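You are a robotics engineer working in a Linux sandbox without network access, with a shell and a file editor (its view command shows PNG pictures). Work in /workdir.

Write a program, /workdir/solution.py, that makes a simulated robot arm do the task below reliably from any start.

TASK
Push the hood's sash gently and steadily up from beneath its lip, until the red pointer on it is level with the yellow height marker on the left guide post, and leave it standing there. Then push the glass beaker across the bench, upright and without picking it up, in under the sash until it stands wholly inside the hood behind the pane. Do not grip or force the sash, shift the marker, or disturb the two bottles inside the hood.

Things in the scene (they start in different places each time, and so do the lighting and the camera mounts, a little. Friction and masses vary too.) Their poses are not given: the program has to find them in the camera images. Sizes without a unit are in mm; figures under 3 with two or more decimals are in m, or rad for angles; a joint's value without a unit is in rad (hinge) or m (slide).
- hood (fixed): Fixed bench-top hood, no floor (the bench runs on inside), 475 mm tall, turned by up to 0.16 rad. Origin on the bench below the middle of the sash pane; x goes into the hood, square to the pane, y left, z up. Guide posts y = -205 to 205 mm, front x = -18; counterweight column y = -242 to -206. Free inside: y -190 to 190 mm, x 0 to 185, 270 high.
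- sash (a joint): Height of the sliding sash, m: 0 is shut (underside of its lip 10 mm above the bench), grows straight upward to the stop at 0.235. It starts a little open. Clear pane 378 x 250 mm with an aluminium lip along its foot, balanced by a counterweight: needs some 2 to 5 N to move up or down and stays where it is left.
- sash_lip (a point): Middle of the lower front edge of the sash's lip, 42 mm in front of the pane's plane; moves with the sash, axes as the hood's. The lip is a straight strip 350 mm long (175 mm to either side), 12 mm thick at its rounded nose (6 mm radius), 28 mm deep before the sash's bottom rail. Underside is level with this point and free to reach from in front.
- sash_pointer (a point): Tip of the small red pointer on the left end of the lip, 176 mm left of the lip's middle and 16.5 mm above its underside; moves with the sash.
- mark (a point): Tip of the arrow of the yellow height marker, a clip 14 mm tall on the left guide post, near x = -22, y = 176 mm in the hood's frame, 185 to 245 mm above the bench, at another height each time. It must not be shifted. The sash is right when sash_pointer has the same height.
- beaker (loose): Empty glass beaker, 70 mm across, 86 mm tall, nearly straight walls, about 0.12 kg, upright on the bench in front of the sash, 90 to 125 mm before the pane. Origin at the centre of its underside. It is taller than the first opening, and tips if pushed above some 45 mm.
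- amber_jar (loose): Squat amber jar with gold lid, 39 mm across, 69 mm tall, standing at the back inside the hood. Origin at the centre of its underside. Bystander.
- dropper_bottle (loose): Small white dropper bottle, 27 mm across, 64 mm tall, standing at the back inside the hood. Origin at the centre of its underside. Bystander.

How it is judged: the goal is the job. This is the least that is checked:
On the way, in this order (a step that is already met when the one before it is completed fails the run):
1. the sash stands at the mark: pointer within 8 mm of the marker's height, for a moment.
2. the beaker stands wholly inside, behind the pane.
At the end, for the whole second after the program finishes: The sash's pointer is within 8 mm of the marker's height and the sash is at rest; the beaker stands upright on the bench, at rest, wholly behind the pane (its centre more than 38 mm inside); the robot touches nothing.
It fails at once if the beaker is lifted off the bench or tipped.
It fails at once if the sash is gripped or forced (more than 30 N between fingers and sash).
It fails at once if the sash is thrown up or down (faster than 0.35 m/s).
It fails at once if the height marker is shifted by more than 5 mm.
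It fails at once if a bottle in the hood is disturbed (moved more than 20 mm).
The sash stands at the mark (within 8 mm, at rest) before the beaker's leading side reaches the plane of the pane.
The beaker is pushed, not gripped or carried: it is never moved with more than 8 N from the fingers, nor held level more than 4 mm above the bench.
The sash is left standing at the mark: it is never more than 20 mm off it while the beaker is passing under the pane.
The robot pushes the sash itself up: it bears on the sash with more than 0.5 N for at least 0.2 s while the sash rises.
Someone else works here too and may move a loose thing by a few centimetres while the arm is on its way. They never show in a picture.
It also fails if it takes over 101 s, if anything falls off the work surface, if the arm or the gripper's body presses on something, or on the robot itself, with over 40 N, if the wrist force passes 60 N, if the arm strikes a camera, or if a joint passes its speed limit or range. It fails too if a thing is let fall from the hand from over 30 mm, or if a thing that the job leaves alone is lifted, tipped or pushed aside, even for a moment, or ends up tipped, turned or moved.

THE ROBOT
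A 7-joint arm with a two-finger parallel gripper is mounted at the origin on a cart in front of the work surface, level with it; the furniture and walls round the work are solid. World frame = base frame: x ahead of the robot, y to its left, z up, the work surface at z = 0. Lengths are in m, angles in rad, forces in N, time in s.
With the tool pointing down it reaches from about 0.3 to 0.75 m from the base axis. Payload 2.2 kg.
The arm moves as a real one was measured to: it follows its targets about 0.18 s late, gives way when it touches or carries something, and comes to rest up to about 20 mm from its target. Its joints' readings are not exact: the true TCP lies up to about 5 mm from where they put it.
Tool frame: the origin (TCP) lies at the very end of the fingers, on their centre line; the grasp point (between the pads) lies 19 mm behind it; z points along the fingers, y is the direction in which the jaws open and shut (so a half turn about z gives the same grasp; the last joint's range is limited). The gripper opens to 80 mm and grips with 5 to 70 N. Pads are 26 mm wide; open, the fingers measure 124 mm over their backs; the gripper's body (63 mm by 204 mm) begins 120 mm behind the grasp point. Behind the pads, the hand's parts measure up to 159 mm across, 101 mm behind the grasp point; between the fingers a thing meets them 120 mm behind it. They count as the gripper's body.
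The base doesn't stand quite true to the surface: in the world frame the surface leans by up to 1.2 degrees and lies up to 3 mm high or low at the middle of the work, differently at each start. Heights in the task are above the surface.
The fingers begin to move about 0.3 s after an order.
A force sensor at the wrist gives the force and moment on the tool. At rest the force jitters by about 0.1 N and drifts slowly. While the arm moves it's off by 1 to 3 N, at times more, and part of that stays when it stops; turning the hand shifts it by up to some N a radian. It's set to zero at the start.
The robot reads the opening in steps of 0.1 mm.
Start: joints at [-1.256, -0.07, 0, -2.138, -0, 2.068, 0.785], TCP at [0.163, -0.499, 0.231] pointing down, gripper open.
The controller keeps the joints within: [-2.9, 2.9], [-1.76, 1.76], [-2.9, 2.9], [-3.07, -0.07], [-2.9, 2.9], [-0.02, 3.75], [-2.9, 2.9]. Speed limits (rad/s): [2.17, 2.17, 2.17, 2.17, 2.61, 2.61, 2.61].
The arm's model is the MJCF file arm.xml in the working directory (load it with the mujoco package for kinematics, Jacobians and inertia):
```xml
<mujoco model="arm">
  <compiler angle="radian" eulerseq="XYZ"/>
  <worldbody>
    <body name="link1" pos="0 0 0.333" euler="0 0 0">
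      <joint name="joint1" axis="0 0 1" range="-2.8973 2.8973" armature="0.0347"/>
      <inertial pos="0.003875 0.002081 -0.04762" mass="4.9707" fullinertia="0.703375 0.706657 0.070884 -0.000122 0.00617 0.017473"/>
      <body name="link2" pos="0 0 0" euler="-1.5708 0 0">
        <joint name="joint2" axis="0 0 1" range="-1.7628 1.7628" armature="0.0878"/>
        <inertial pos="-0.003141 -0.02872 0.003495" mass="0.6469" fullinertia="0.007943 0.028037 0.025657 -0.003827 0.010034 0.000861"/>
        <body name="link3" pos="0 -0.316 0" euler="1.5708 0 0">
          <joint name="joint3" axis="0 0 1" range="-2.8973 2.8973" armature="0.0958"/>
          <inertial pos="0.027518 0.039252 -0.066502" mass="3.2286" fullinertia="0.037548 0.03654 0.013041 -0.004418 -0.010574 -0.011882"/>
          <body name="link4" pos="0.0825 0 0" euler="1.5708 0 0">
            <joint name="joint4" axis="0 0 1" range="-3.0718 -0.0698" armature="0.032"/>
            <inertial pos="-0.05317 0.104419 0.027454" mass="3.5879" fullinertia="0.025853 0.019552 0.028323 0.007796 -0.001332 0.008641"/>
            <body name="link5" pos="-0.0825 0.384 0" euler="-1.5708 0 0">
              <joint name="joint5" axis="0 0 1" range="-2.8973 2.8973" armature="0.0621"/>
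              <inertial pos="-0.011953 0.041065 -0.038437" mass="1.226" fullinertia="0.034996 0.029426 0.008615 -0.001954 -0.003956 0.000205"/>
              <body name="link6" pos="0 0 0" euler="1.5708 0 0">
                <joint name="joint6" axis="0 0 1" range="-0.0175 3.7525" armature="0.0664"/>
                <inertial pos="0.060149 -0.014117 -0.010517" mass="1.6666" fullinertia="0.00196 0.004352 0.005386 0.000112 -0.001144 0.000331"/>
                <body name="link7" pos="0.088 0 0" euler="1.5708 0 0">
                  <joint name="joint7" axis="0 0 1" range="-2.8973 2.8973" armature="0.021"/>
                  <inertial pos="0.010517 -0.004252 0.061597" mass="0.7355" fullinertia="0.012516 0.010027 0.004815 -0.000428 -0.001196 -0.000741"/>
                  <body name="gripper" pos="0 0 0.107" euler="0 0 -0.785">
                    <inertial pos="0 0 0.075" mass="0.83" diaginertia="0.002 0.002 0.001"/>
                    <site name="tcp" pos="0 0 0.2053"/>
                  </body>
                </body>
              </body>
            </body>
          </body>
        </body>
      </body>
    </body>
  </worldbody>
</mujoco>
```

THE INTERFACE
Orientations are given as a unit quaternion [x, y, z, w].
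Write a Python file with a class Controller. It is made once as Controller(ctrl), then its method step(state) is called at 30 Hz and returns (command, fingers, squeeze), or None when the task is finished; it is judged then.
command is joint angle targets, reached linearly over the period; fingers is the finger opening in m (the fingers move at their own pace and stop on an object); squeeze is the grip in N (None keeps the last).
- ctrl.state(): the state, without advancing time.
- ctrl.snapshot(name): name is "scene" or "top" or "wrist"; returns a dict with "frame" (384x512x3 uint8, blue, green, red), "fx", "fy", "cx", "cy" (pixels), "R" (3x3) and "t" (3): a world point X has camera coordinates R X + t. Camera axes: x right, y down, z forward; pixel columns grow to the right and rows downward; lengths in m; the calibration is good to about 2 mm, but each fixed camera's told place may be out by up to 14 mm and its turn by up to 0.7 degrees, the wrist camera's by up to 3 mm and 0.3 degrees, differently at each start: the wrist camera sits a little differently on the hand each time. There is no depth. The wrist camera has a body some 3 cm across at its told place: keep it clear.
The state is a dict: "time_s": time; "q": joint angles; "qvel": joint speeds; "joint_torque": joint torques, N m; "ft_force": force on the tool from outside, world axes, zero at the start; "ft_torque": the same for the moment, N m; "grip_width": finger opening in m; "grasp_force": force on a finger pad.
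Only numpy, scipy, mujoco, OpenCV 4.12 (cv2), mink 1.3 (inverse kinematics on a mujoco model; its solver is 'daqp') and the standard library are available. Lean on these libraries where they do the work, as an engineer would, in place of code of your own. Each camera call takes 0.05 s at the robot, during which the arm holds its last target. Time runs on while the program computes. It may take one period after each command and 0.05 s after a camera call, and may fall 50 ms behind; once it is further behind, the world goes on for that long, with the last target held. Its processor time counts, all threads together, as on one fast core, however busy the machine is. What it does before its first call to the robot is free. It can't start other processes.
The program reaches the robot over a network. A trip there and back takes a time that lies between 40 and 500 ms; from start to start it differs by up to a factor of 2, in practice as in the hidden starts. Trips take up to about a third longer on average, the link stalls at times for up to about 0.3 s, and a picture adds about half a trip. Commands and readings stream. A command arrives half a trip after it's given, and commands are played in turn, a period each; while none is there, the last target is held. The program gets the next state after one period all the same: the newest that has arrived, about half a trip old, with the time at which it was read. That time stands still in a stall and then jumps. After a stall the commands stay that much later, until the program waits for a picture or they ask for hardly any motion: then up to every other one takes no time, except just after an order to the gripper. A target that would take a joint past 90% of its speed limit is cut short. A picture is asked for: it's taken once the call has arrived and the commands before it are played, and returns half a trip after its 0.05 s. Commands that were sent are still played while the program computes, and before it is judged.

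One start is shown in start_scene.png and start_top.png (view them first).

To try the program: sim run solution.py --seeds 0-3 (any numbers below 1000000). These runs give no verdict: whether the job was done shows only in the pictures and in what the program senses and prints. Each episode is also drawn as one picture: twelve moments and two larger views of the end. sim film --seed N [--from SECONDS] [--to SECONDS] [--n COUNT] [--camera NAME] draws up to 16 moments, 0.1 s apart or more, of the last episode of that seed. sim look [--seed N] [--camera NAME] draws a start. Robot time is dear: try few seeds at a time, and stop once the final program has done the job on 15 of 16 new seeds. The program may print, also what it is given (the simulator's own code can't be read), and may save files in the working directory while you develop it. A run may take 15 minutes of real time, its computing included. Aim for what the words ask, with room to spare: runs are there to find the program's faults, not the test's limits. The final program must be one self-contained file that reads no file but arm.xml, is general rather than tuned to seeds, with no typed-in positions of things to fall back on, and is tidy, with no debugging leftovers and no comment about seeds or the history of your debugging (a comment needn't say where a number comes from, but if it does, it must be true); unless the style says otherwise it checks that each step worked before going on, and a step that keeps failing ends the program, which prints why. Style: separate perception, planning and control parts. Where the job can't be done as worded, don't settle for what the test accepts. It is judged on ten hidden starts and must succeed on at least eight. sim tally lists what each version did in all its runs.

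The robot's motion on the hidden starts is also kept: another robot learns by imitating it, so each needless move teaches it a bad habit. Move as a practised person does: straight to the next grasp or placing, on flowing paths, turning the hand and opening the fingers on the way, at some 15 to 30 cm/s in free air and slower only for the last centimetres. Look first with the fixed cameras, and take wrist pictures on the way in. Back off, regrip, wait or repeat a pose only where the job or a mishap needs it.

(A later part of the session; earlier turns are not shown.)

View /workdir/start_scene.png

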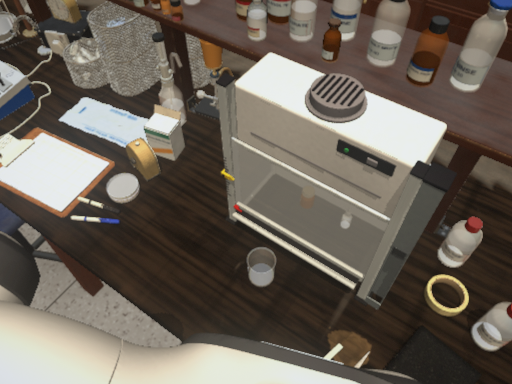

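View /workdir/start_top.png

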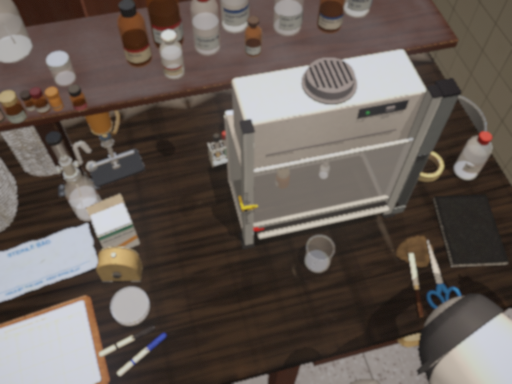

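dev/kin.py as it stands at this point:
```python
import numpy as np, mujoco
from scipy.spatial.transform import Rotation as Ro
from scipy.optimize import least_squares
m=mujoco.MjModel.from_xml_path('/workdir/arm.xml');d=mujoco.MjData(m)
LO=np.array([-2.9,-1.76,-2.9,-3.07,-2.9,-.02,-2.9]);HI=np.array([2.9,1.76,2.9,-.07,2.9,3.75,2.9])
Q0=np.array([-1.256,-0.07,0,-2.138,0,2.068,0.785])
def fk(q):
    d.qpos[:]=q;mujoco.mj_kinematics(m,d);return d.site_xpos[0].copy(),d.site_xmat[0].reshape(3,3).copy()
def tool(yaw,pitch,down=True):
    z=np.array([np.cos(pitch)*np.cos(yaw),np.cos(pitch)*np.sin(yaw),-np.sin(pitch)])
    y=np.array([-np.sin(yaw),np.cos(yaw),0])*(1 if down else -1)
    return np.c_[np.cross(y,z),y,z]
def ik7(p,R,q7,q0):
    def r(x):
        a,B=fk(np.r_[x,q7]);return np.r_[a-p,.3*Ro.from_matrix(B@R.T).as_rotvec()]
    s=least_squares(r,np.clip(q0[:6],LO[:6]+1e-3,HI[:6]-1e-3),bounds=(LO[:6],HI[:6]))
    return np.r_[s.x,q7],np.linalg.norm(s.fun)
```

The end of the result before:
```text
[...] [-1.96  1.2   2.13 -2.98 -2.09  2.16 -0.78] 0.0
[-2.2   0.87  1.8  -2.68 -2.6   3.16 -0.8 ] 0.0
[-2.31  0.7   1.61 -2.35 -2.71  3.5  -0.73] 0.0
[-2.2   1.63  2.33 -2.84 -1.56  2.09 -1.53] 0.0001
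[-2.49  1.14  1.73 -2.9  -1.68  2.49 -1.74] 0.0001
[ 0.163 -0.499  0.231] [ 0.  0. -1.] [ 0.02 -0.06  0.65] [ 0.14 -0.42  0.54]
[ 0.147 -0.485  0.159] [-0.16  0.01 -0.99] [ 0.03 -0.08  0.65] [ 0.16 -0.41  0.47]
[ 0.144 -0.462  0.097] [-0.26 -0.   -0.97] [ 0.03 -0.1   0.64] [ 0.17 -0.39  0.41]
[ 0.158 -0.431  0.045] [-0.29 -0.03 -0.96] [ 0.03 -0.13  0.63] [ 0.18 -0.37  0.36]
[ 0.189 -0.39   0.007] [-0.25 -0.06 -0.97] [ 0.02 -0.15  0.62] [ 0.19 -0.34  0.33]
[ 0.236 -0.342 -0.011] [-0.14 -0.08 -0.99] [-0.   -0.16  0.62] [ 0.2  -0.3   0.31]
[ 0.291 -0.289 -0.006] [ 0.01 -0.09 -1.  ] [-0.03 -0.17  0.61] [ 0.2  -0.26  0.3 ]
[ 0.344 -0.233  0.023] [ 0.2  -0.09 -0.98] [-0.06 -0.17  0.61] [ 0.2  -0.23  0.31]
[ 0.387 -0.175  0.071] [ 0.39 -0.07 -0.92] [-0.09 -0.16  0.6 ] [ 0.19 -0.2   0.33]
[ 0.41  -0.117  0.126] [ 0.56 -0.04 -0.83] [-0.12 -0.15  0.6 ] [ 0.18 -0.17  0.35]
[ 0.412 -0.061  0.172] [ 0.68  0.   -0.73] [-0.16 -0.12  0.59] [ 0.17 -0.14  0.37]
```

```bash
cd /workdir; cat > dev/explore.py <<'E'
import numpy as np, pickle, mujoco, mink
def tool(yaw,pitch):
    z=np.array([np.cos(pitch)*np.cos(yaw),np.cos(pitch)*np.sin(yaw),-np.sin(pitch)])
    y=np.array([-np.sin(yaw),np.cos(yaw),0])
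    return np.c_[np.cross(y,z),y,z]
QREF=np.array([-1.4,0.75,1.35,-2.6,-2.3,2.6,-0.4])
Q0=np.array([-1.256,-0.07,0,-2.138,0,2.068,0.785])
class Controller:
    def __init__(s, ctrl):
        s.c=ctrl
        s.m=mujoco.MjModel.from_xml_path('arm.xml');s.cfg=mink.Configuration(s.m)
        s.t=mink.FrameTask('tcp','site',1.,.3);s.p=mink.PostureTask(s.m,np.array([1,1,1,1,2,1,1])*3e-3,gain=.15)
        s.lim=[mink.ConfigurationLimit(s.m,min_distance_from_limits=.05)]
        P=[(.163,-.499,.231,108,90),(.42,-.2,.18,30,52),(.46,.08,.14,-8,42),(.50,.08,.06,-10,35),(.50,.08,.20,-10,35),(.50,.10,.27,-10,30),(.50,.04,.24,15,35),(.49,-.17,.24,15,35),(.49,-.1,.40,10,35),(.42,-.14,.13,0,58)]
        P=np.array(P);P[:,3:]=np.radians(P[:,3:])
        s.cfg.update(Q0);s.T=[]
        for i in range(len(P)-1):
            n=90 if i==0 else 50;T=[]
            for k in range(1,n+1):
                u=k/n;u=u**3*(10-15*u+6*u*u);p=P[i]+u*(P[i+1]-P[i])
                s.p.set_target(Q0+(u if i==0 else 1)*(QREF-Q0))
                T.append(s.ik(p[:3],tool(p[3],p[4])))
            s.T.append(np.array(T));print(T[-1].round(2),np.abs(s.t.compute_error(s.cfg)).max().round(4),(np.abs(np.diff(T,axis=0)).max(0)*30).round(2))
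        s.log=[];s.pics=[];s.g=s.run()
    def ik(s,p,R):
        s.t.set_target(mink.SE3.from_rotation_and_translation(mink.SO3.from_matrix(R),p))
        v=mink.solve_ik(s.cfg,[s.t,s.p],1.,'daqp',1e-6,limits=s.lim);s.cfg.integrate_inplace(v,1.)
        return s.cfg.q.copy()
    def snap(s,names):
        for n in names:
            p=s.c.snapshot(n);p['name']=n;p['state']=s.c.state();p['k']=len(s.log);s.pics.append(p)
    def run(s):
        s.snap(['scene','top'])
        for i,T in enumerate(s.T):
            w=.04 if i==8 else 0.
            for q in T: yield q,w,10
            s.snap(['wrist'])
            for k in range(25): yield q,w,10
            s.snap(['wrist','scene','top'])
        pickle.dump((s.log,s.pics),open('data/explore.pkl','wb'))
    def step(s,st):
        s.st=st;c=next(s.g,None)
        if c is not None:s.log.append((st,c))
        return c
if __name__=='__main__':
    c=Controller(None)
    import sys;sys.path.insert(0,'dev');from kin import *
    for q in c.T[0][::8]:
        p,R=fk(q);print(q.round(2),p.round(3),R[:,2].round(2),d.xpos[4].round(2),d.xpos[6].round(2))
E
python dev/explore.py
```

```text
[ 0.45 -0.83 -1.27 -2.72 -0.28  2.61  2.85] 0.0001 [3.01 2.02 3.08 0.51 4.6  1.1  3.32]
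[ 2.35  0.92 -1.56 -2.8   2.27  2.93  2.85] 0.0005 [98.53 38.38 97.6   4.25 29.15 14.44 24.3 ]
[ 2.12  1.33 -1.16 -2.64  2.73  2.78  2.85] 0.0005 [0.27 0.46 0.46 0.19 0.52 0.22 0.  ]
[ 2.31  0.96 -1.62 -2.72  2.24  2.98  2.85] 0.0005 [0.22 0.4  0.53 0.12 0.55 0.27 0.  ]
[ 2.48  0.86 -1.78 -2.69  2.14  3.18  2.85] 0.0004 [0.19 0.12 0.18 0.04 0.11 0.22 0.  ]
[ 2.26  1.01 -2.11 -2.91  2.05  2.33  2.32] 0.0005 [0.6  1.39 0.55 0.43 0.27 1.97 1.21]
[ 1.61  0.63 -2.28 -2.73  1.71  2.03  1.89] 0.0003 [0.76 0.45 0.33 0.28 0.4  0.36 0.51]
[ 2.41  0.85 -2.84 -2.71  1.23  2.39  2.58] 0.0003 [0.67 0.38 0.45 0.09 0.49 0.43 0.69]
[ 1.91  0.65 -2.15 -2.88  1.57  2.52  2.38] 0.0004 [2.71 0.66 2.7  0.32 1.34 1.18 0.79]
[-1.26 -0.07  0.   -2.14  0.    2.07  0.79] [ 0.163 -0.499  0.231] [-0.  0. -1.] [ 0.02 -0.06  0.65] [ 0.14 -0.42  0.54]
[-1.25 -0.07  0.   -2.14  0.    2.06  0.8 ] [ 0.165 -0.496  0.231] [-0.    0.01 -1.  ] [ 0.02 -0.06  0.65] [ 0.14 -0.41  0.54]
[-1.25 -0.07  0.03 -2.14  0.01  2.03  0.88] [ 0.176 -0.484  0.228] [-0.01  0.03 -1.  ] [ 0.02 -0.06  0.65] [ 0.15 -0.41  0.54]
[-1.25 -0.07  0.08 -2.13  0.03  1.98  1.03] [ 0.198 -0.459  0.224] [-0.01  0.09 -1.  ] [ 0.03 -0.06  0.65] [ 0.17 -0.4   0.54]
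[-1.27 -0.06  0.15 -2.14  0.1   1.92  1.24] [ 0.23  -0.421  0.218] [ 0.01  0.17 -0.98] [ 0.03 -0.06  0.65] [ 0.19 -0.4   0.54]
[-1.3  -0.07  0.23 -2.17  0.22  1.89  1.45] [ 0.27  -0.374  0.21 ] [ 0.07  0.26 -0.96] [ 0.03 -0.05  0.65] [ 0.21 -0.38  0.53]
[-1.29 -0.1   0.28 -2.26  0.38  1.92  1.64] [ 0.313 -0.325  0.201] [ 0.17  0.33 -0.93] [ 0.03 -0.04  0.66] [ 0.22 -0.35  0.51]
[-1.16 -0.16  0.21 -2.38  0.57  2.01  1.79] [ 0.353 -0.278  0.193] [ 0.3   0.36 -0.88] [ 0.03 -0.02  0.66] [ 0.23 -0.31  0.49]
[-0.91 -0.23  0.04 -2.51  0.72  2.15  1.91] [ 0.385 -0.24   0.187] [ 0.41  0.35 -0.84] [ 0.01 -0.01  0.66] [ 0.23 -0.27  0.47]
[-0.57 -0.28 -0.21 -2.61  0.79  2.3   2.  ] [ 0.407 -0.215  0.182] [ 0.49  0.33 -0.81] [-0.02 -0.01  0.66] [ 0.23 -0.24  0.45]
[-0.07 -0.38 -0.66 -2.68  0.67  2.48  2.15] [ 0.418 -0.202  0.18 ] [ 0.53  0.31 -0.79] [-0.06 -0.05  0.65] [ 0.22 -0.22  0.44]
[ 0.44 -0.82 -1.27 -2.72 -0.28  2.61  2.84] [ 0.42  -0.2    0.179] [ 0.53  0.31 -0.79] [-0.16 -0.16  0.57] [ 0.19 -0.24  0.4 ]
```

```bash
cd /workdir; sed -i 's/^QREF=.*/QREF=np.array([-1.45,-0.7,1.55,-2.6,2.2,2.5,2.0])/; s/np.array(\[1,1,1,1,2,1,1\])\*3e-3,gain=.15/np.array([1,1,1,1,2,1,1])*3e-3,gain=.3/' dev/explore.py; python dev/explore.py
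```

```text
[-2.1  -0.92  1.18 -2.6   1.48  1.57  1.73] 0.0001 [1.58 1.82 1.57 0.41 1.98 1.11 0.8 ]
[-0.81 -0.79  1.54 -2.76  2.42  3.01  2.6 ] 0.0 [2.16 0.85 0.79 0.8  1.16 2.19 1.42]
[-1.05 -1.27  1.97 -2.63  2.78  2.8   2.75] 0.0002 [0.29 0.53 0.49 0.16 0.42 0.29 0.15]
[-0.84 -0.86  1.48 -2.68  2.4   3.06  2.6 ] 0.0 [0.26 0.46 0.55 0.09 0.43 0.32 0.16]
[-0.67 -0.81  1.32 -2.63  2.36  3.22  2.57] 0.0 [0.19 0.05 0.19 0.05 0.06 0.18 0.04]
[-0.89 -1.02  1.04 -2.91  2.05  2.32  2.33] 0.0 [0.5  0.31 0.42 0.37 0.44 1.07 0.27]
[-1.72 -0.81  1.01 -2.74  1.79  1.83  1.93] 0.0001 [0.98 0.31 0.16 0.28 0.3  0.61 0.48]
[-1.52 -1.25  0.71 -2.68  1.62  1.69  2.48] 0.0001 [0.3  0.51 0.34 0.13 0.22 0.15 0.64]
[-1.48 -1.03  1.22 -2.88  1.72  2.13  2.41] 0.0001 [0.13 0.42 0.61 0.3  0.19 0.53 0.1 ]
[-1.26 -0.07  0.   -2.14  0.    2.07  0.79] [ 0.163 -0.499  0.231] [-0.  0. -1.] [ 0.02 -0.06  0.65] [ 0.14 -0.42  0.54]
[-1.26 -0.07  0.01 -2.14  0.    2.06  0.8 ] [ 0.165 -0.496  0.231] [-0.    0.01 -1.  ] [ 0.02 -0.06  0.65] [ 0.14 -0.41  0.54]
[-1.28 -0.07  0.06 -2.14  0.01  2.03  0.88] [ 0.176 -0.484  0.228] [-0.01  0.03 -1.  ] [ 0.02 -0.06  0.65] [ 0.15 -0.41  0.54]
[-1.34 -0.07  0.16 -2.13  0.04  1.98  1.03] [ 0.198 -0.459  0.224] [-0.01  0.09 -1.  ] [ 0.03 -0.06  0.65] [ 0.17 -0.4   0.54]
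[-1.43 -0.06  0.31 -2.14  0.11  1.92  1.23] [ 0.23  -0.421  0.218] [ 0.01  0.17 -0.98] [ 0.03 -0.05  0.65] [ 0.19 -0.39  0.54]
[-1.57 -0.07  0.5  -2.17  0.23  1.89  1.44] [ 0.27  -0.374  0.21 ] [ 0.07  0.26 -0.96] [ 0.04 -0.05  0.65] [ 0.21 -0.38  0.53]
[-1.78 -0.13  0.75 -2.25  0.44  1.9   1.59] [ 0.313 -0.325  0.201] [ 0.17  0.33 -0.93] [ 0.05 -0.03  0.65] [ 0.23 -0.35  0.51]
[-2.15 -0.38  1.13 -2.35  0.83  1.83  1.59] [ 0.353 -0.278  0.192] [ 0.3   0.36 -0.88] [0.11 0.03 0.64] [ 0.24 -0.31  0.5 ]
[-2.24 -0.73  1.2  -2.45  1.2   1.62  1.59] [ 0.385 -0.24   0.187] [ 0.41  0.35 -0.84] [0.18 0.1  0.59] [ 0.25 -0.27  0.48]
[-2.15 -0.84  1.19 -2.54  1.37  1.59  1.68] [ 0.407 -0.215  0.183] [ 0.49  0.33 -0.81] [0.18 0.14 0.57] [ 0.25 -0.24  0.47]
[-2.11 -0.9   1.18 -2.59  1.45  1.58  1.72] [ 0.418 -0.203  0.18 ] [ 0.53  0.31 -0.79] [0.18 0.16 0.55] [ 0.25 -0.22  0.46]
[-2.1  -0.92  1.18 -2.6   1.48  1.58  1.73] [ 0.42 -0.2   0.18] [ 0.53  0.31 -0.79] [0.18 0.16 0.55] [ 0.25 -0.21  0.46]
```

```bash
cd /workdir; sed -i 's/(.50,.08,.06,-10,35),(.50,.08,.20,-10,35),(.50,.10/(.485,.08,.07,-10,35),(.485,.08,.20,-10,35),(.485,.10/; s/(.50,.04,.24,15,35)/(.49,.04,.24,12,37)/' dev/explore.py; sim run dev/explore.py --seeds 2; ls pics
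```

```text
seed 2: ran (33.52 s)
  peaks (forces smoothed over 0.04 s; joint_speed as a share of its limit): {'wrist_N': 1.72, 'joint_speed': 0.97}
  printed:
    [-2.1  -0.92  1.18 -2.6   1.48  1.57  1.73] 0.0001 [1.58 1.82 1.57 0.41 1.98 1.11 0.8 ]
    [-0.81 -0.79  1.54 -2.76  2.42  3.01  2.6 ] 0.0 [2.16 0.85 0.79 0.8  1.16 2.19 1.42]
    [-0.99 -1.24  1.95 -2.68  2.76  2.82  2.76] 0.0002 [0.22 0.5  0.46 0.11 0.41 0.26 0.16]
    [-0.77 -0.86  1.46 -2.71  2.4   3.08  2.62] 0.0 [0.27 0.42 0.56 0.08 0.41 0.31 0.15]
    [-0.6  -0.81  1.29 -2.66  2.36  3.25  2.57] 0.0 [0.2  0.05 0.19 0.06 0.05 0.19 0.06]
    [-0.83 -1.06  1.05 -2.92  1.99  2.38  2.45] 0.0001 [0.64 0.53 0.49 0.31 0.63 1.16 0.26]
    [-1.72 -0.81  1.01 -2.74  1.79  1.83  1.93] 0.0001 [1.05 0.37 0.18 0.31 0.25 0.69 0.63]
    [-1.52 -1.25  0.71 -2.68  1.62  1.69  2.48] 0.0001 [0.3  0.51 0.34 0.13 0.22 0.15 0.64]
    [-1.48 -1.03  1.22 -2.88  1.72  2.13  2.41] 0.0001 [0.13 0.42 0.61 0.3  0.19 0.53 0.1 ]
seed 2 drawn, picture: /workdir/pics/film_13_2.png
1 run
a.png
film_13_2.png
look_1.png
look_2.png
z_scene.png
z_top.png
```

View /workdir/pics/film_13_2.png

```bash
cd /workdir; cat > dev/v3.py <<'E'
import pickle,cv2,numpy as np,sys
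sys.path.insert(0,'dev');from kin import *
np.set_printoptions(precision=4,suppress=True,linewidth=170)
log,pics=pickle.load(open('data/explore.pkl','rb'))
W=[p for p in pics if p['name']=='wrist']
def grid(ims,n): return np.vstack([np.hstack(ims[i:i+n]) for i in range(0,len(ims),n)])
cv2.imwrite('pics/a.png',grid([p['frame'][::-1,::-1] for p in W[1::2]],3))
cv2.imwrite('pics/b.png',grid([p['frame'] for p in pics if p['name']=='scene'][1:],3))
cv2.imwrite('pics/c.png',grid([p['frame'] for p in pics if p['name']=='top'][1:],3))
for p in W:
    k=p['k'];qc=log[k-1][1][0];q=p['state']['q']
    a,R=fk(q);b,_=fk(qc)
    print(k,round(p['state']['time_s'],2),q-qc,(a-b)*1e3,R.T@(-p['R'].T@p['t']-a),p['state']['ft_force'].round(2))
E
python dev/v3.py
```

View /workdir/pics/a.png

View /workdir/pics/b.png

View /workdir/pics/c.png

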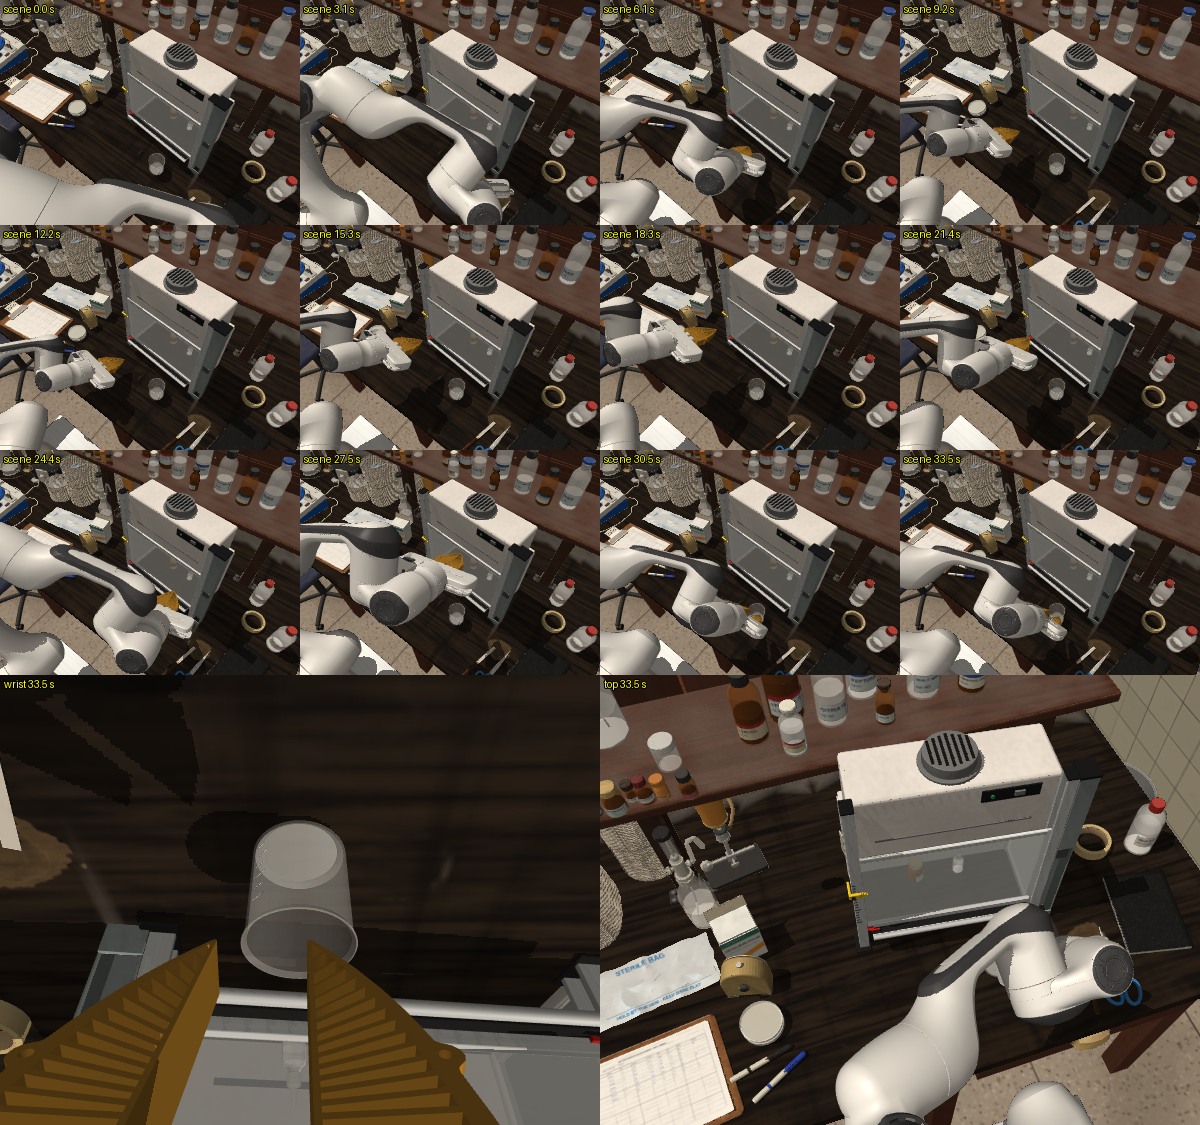

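```text
90 3.58 [-0.0089  0.0412  0.0185  0.0106 -0.024   0.0256 -0.0257] [-1.621   0.3839 -6.6845] [ 0.082   0.0173 -0.1847] [-0.29 -0.6  -0.05]
115 4.64 [-0.0089  0.0385  0.0167  0.0091 -0.022   0.024  -0.0248] [-1.8541 -0.0622 -6.2303] [ 0.0821  0.0182 -0.1845] [-0.18 -0.45  0.38]
165 6.95 [ 0.0217 -0.0228 -0.0108 -0.0265 -0.0132 -0.0365 -0.0087] [-3.0605 -0.2305 -0.8668] [ 0.0836  0.0138 -0.1872] [-0.13  0.23 -0.29]
190 7.99 [ 0.0128 -0.0158 -0.0078 -0.021  -0.0103 -0.0317 -0.0087] [-2.3424 -0.8684 -1.8156] [ 0.0821  0.0182 -0.1845] [-0.76 -0.13 -0.03]
240 10.32 [ 0.0104  0.041  -0.0076 -0.0147 -0.0131  0.0093 -0.0269] [-8.7674  1.1672 -2.7793] [ 0.0818  0.0182 -0.1858] [-0.19 -0.18 -0.68]
265 11.37 [ 0.0094  0.039  -0.0071 -0.0137 -0.0126  0.0093 -0.0264] [-8.2742  0.926  -2.6167] [ 0.0821  0.0182 -0.1845] [-0.24 -0.31 -0.12]
315 13.68 [-0.0184 -0.0253  0.0222  0.0058  0.0213 -0.0201  0.0207] [ 3.5695  3.0745 -1.4198] [ 0.0828  0.0184 -0.1838] [ 0.01 -0.12 -0.18]
340 14.72 [-0.0183 -0.0227  0.0214  0.0057  0.0205 -0.0199  0.0203] [ 3.4138  3.0541 -1.8301] [ 0.0821  0.0182 -0.1845] [ 0.01 -0.18 -0.35]
390 17.03 [-0.0098 -0.0335  0.0226 -0.0193  0.0167 -0.0307  0.0288] [-2.0509 -1.4537 -5.6321] [ 0.0826  0.0181 -0.1844] [-0.21 -0.46 -0.71]
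415 18.08 [-0.0098 -0.0328  0.0221 -0.0192  0.0168 -0.0307  0.0283] [-2.042  -1.548  -5.7076] [ 0.0821  0.0182 -0.1845] [-0.2  -0.22 -0.5 ]
465 20.54 [ 0.0102  0.0497 -0.0077  0.0117  0.015   0.0305 -0.0024] [ 2.5828  2.7963 -3.5334] [ 0.0819  0.0193 -0.1841] [ 0.05 -0.34 -0.56]
490 21.59 [ 0.0097  0.0401 -0.0035  0.0095  0.015   0.0264 -0.0023] [ 2.1071  3.1425 -3.205 ] [ 0.0821  0.0182 -0.1845] [-0.31 -0.26 -0.14]
540 23.9 [ 0.0176 -0.02   -0.0049 -0.0267  0.0195  0.0108  0.0175] [-5.4663 -0.7737 -3.7112] [ 0.0824  0.0205 -0.1852] [-0.5  -0.5   0.39]
565 24.97 [ 0.0174 -0.0183 -0.0008 -0.0236  0.0194  0.0108  0.0173] [-4.0852  0.7884 -4.1376] [ 0.0821  0.0182 -0.1845] [-0.3  -0.07  0.16]
615 27.27 [ 0.0063  0.0184  0.0139 -0.0143  0.0231  0.0178 -0.0365] [ 1.9804 -2.9255 -7.4222] [ 0.0833  0.0172 -0.1837] [-0.47 -0.16 -0.2 ]
640 28.32 [ 0.0063  0.018   0.0138 -0.0143  0.0224  0.0176 -0.0361] [ 1.8562 -2.9245 -7.4725] [ 0.0821  0.0182 -0.1845] [-0.46 -0.32 -0.18]
690 30.69 [ 0.0138 -0.0332 -0.0037 -0.0103 -0.0203 -0.0288  0.0346] [-5.4739  5.1047 -0.7493] [ 0.0804  0.0179 -0.1865] [-0.72 -0.18 -0.38]
715 31.74 [ 0.0137 -0.0223 -0.0035 -0.0103 -0.0203 -0.0232  0.0334] [-5.8511  5.5672 -2.2507] [ 0.0822  0.0182 -0.1845] [-0.24 -0.15  0.1 ]
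```

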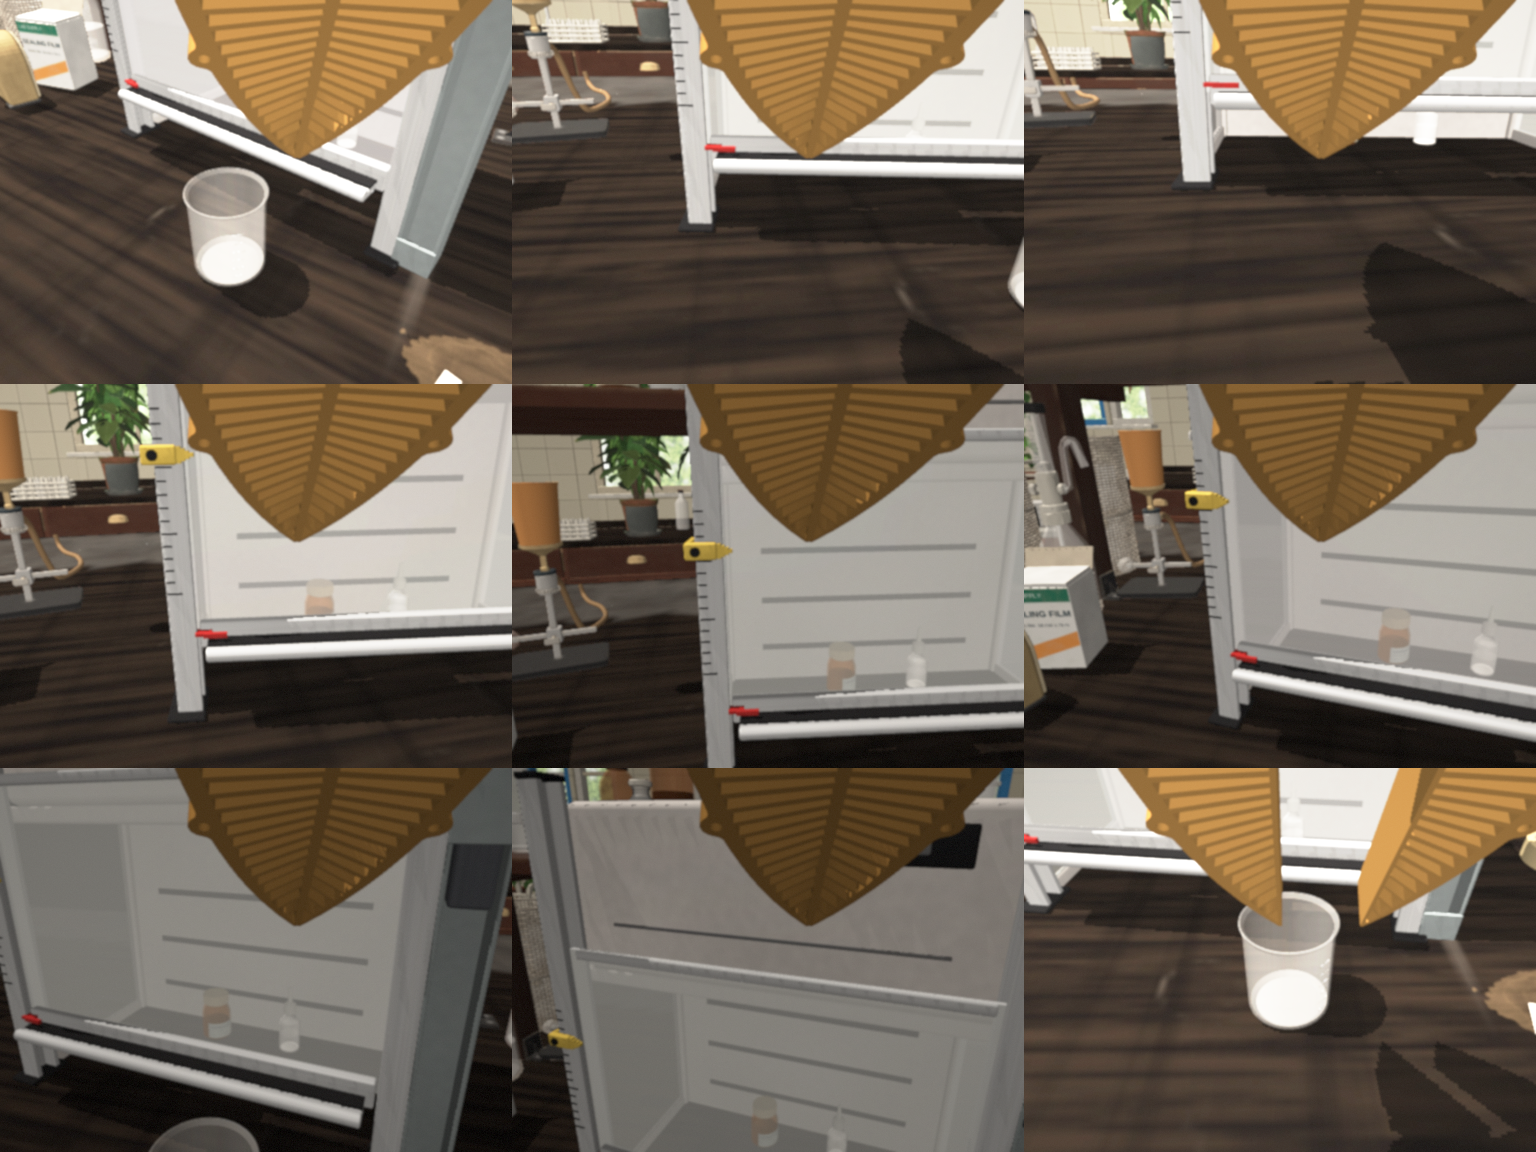

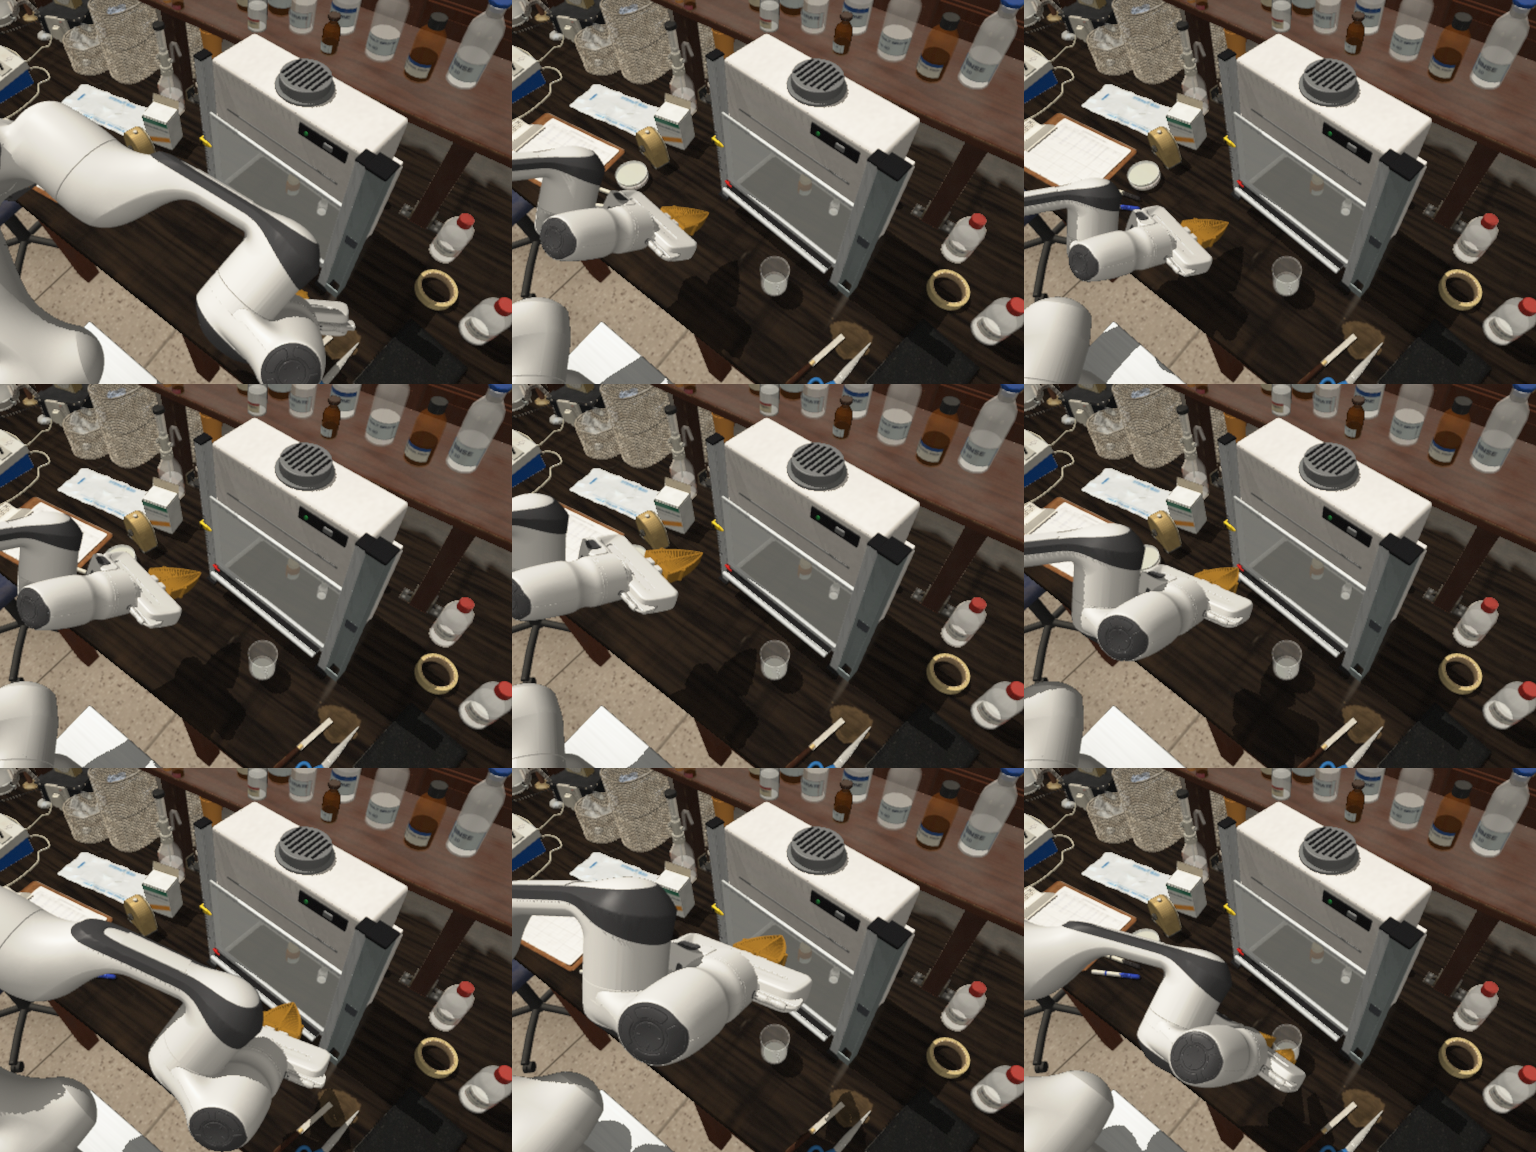

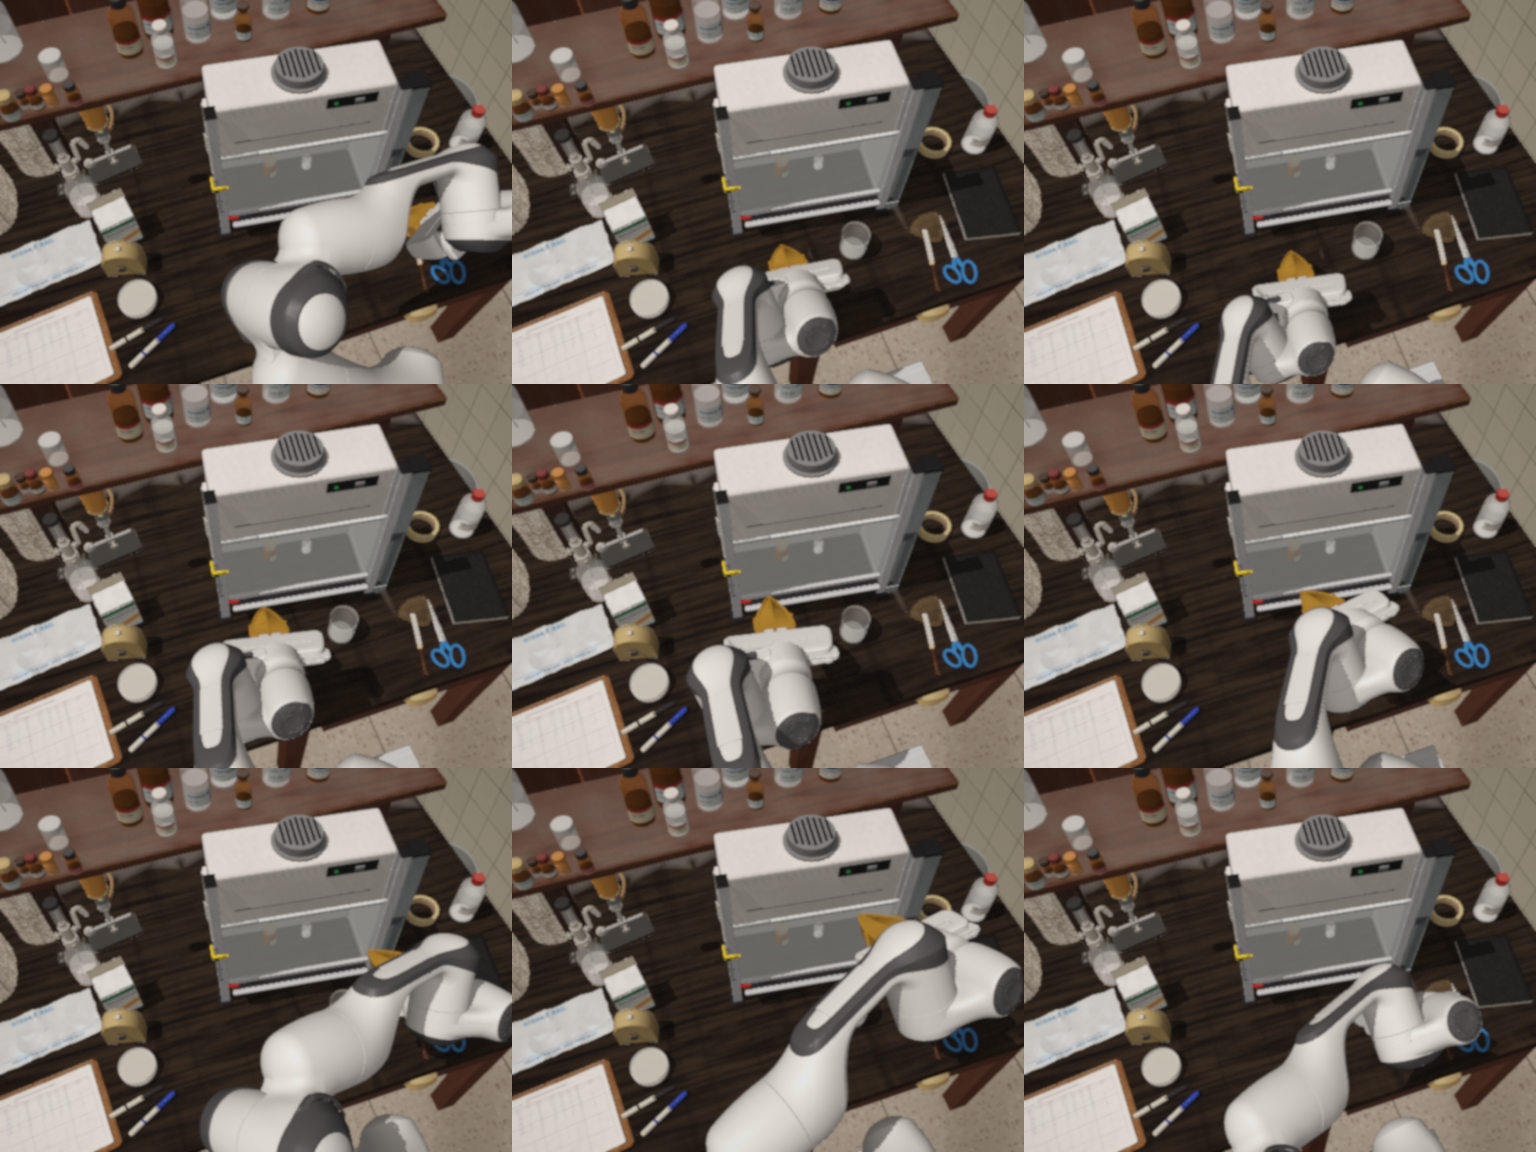

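```bash
cd /workdir; cat > dev/v4.py <<'E'
import pickle,cv2,numpy as np,sys
log,pics=pickle.load(open('data/explore.pkl','rb'))
W=[p['frame'][::-1,::-1] for p in pics if p['name']=='wrist'][1::2]
def z(i,x,y,w=100,h=100,s=6):
    im=cv2.resize(W[i][y:y+h,x:x+w],None,fx=s,fy=s,interpolation=cv2.INTER_CUBIC)
    cv2.putText(im,f'{i} {x} {y}',(5,20),0,.6,(0,255,0),2);return im
ims=[z(0,100,60),z(1,160,135),z(2,140,60),z(3,125,25),z(3,160,225),z(4,165,270),z(5,150,70),z(5,180,250),z(6,0,225),z(0,340,160),z(6,300,280),z(7,5,225)]
cv2.imwrite('pics/a.png',np.vstack([np.hstack(ims[i:i+3]) for i in range(0,12,3)]))
cv2.imwrite('pics/b.png',np.hstack([z(0,170,155,120,140),z(8,200,110,130,140)]))
E
python dev/v4.py
```

View /workdir/pics/a.png

View /workdir/pics/b.png

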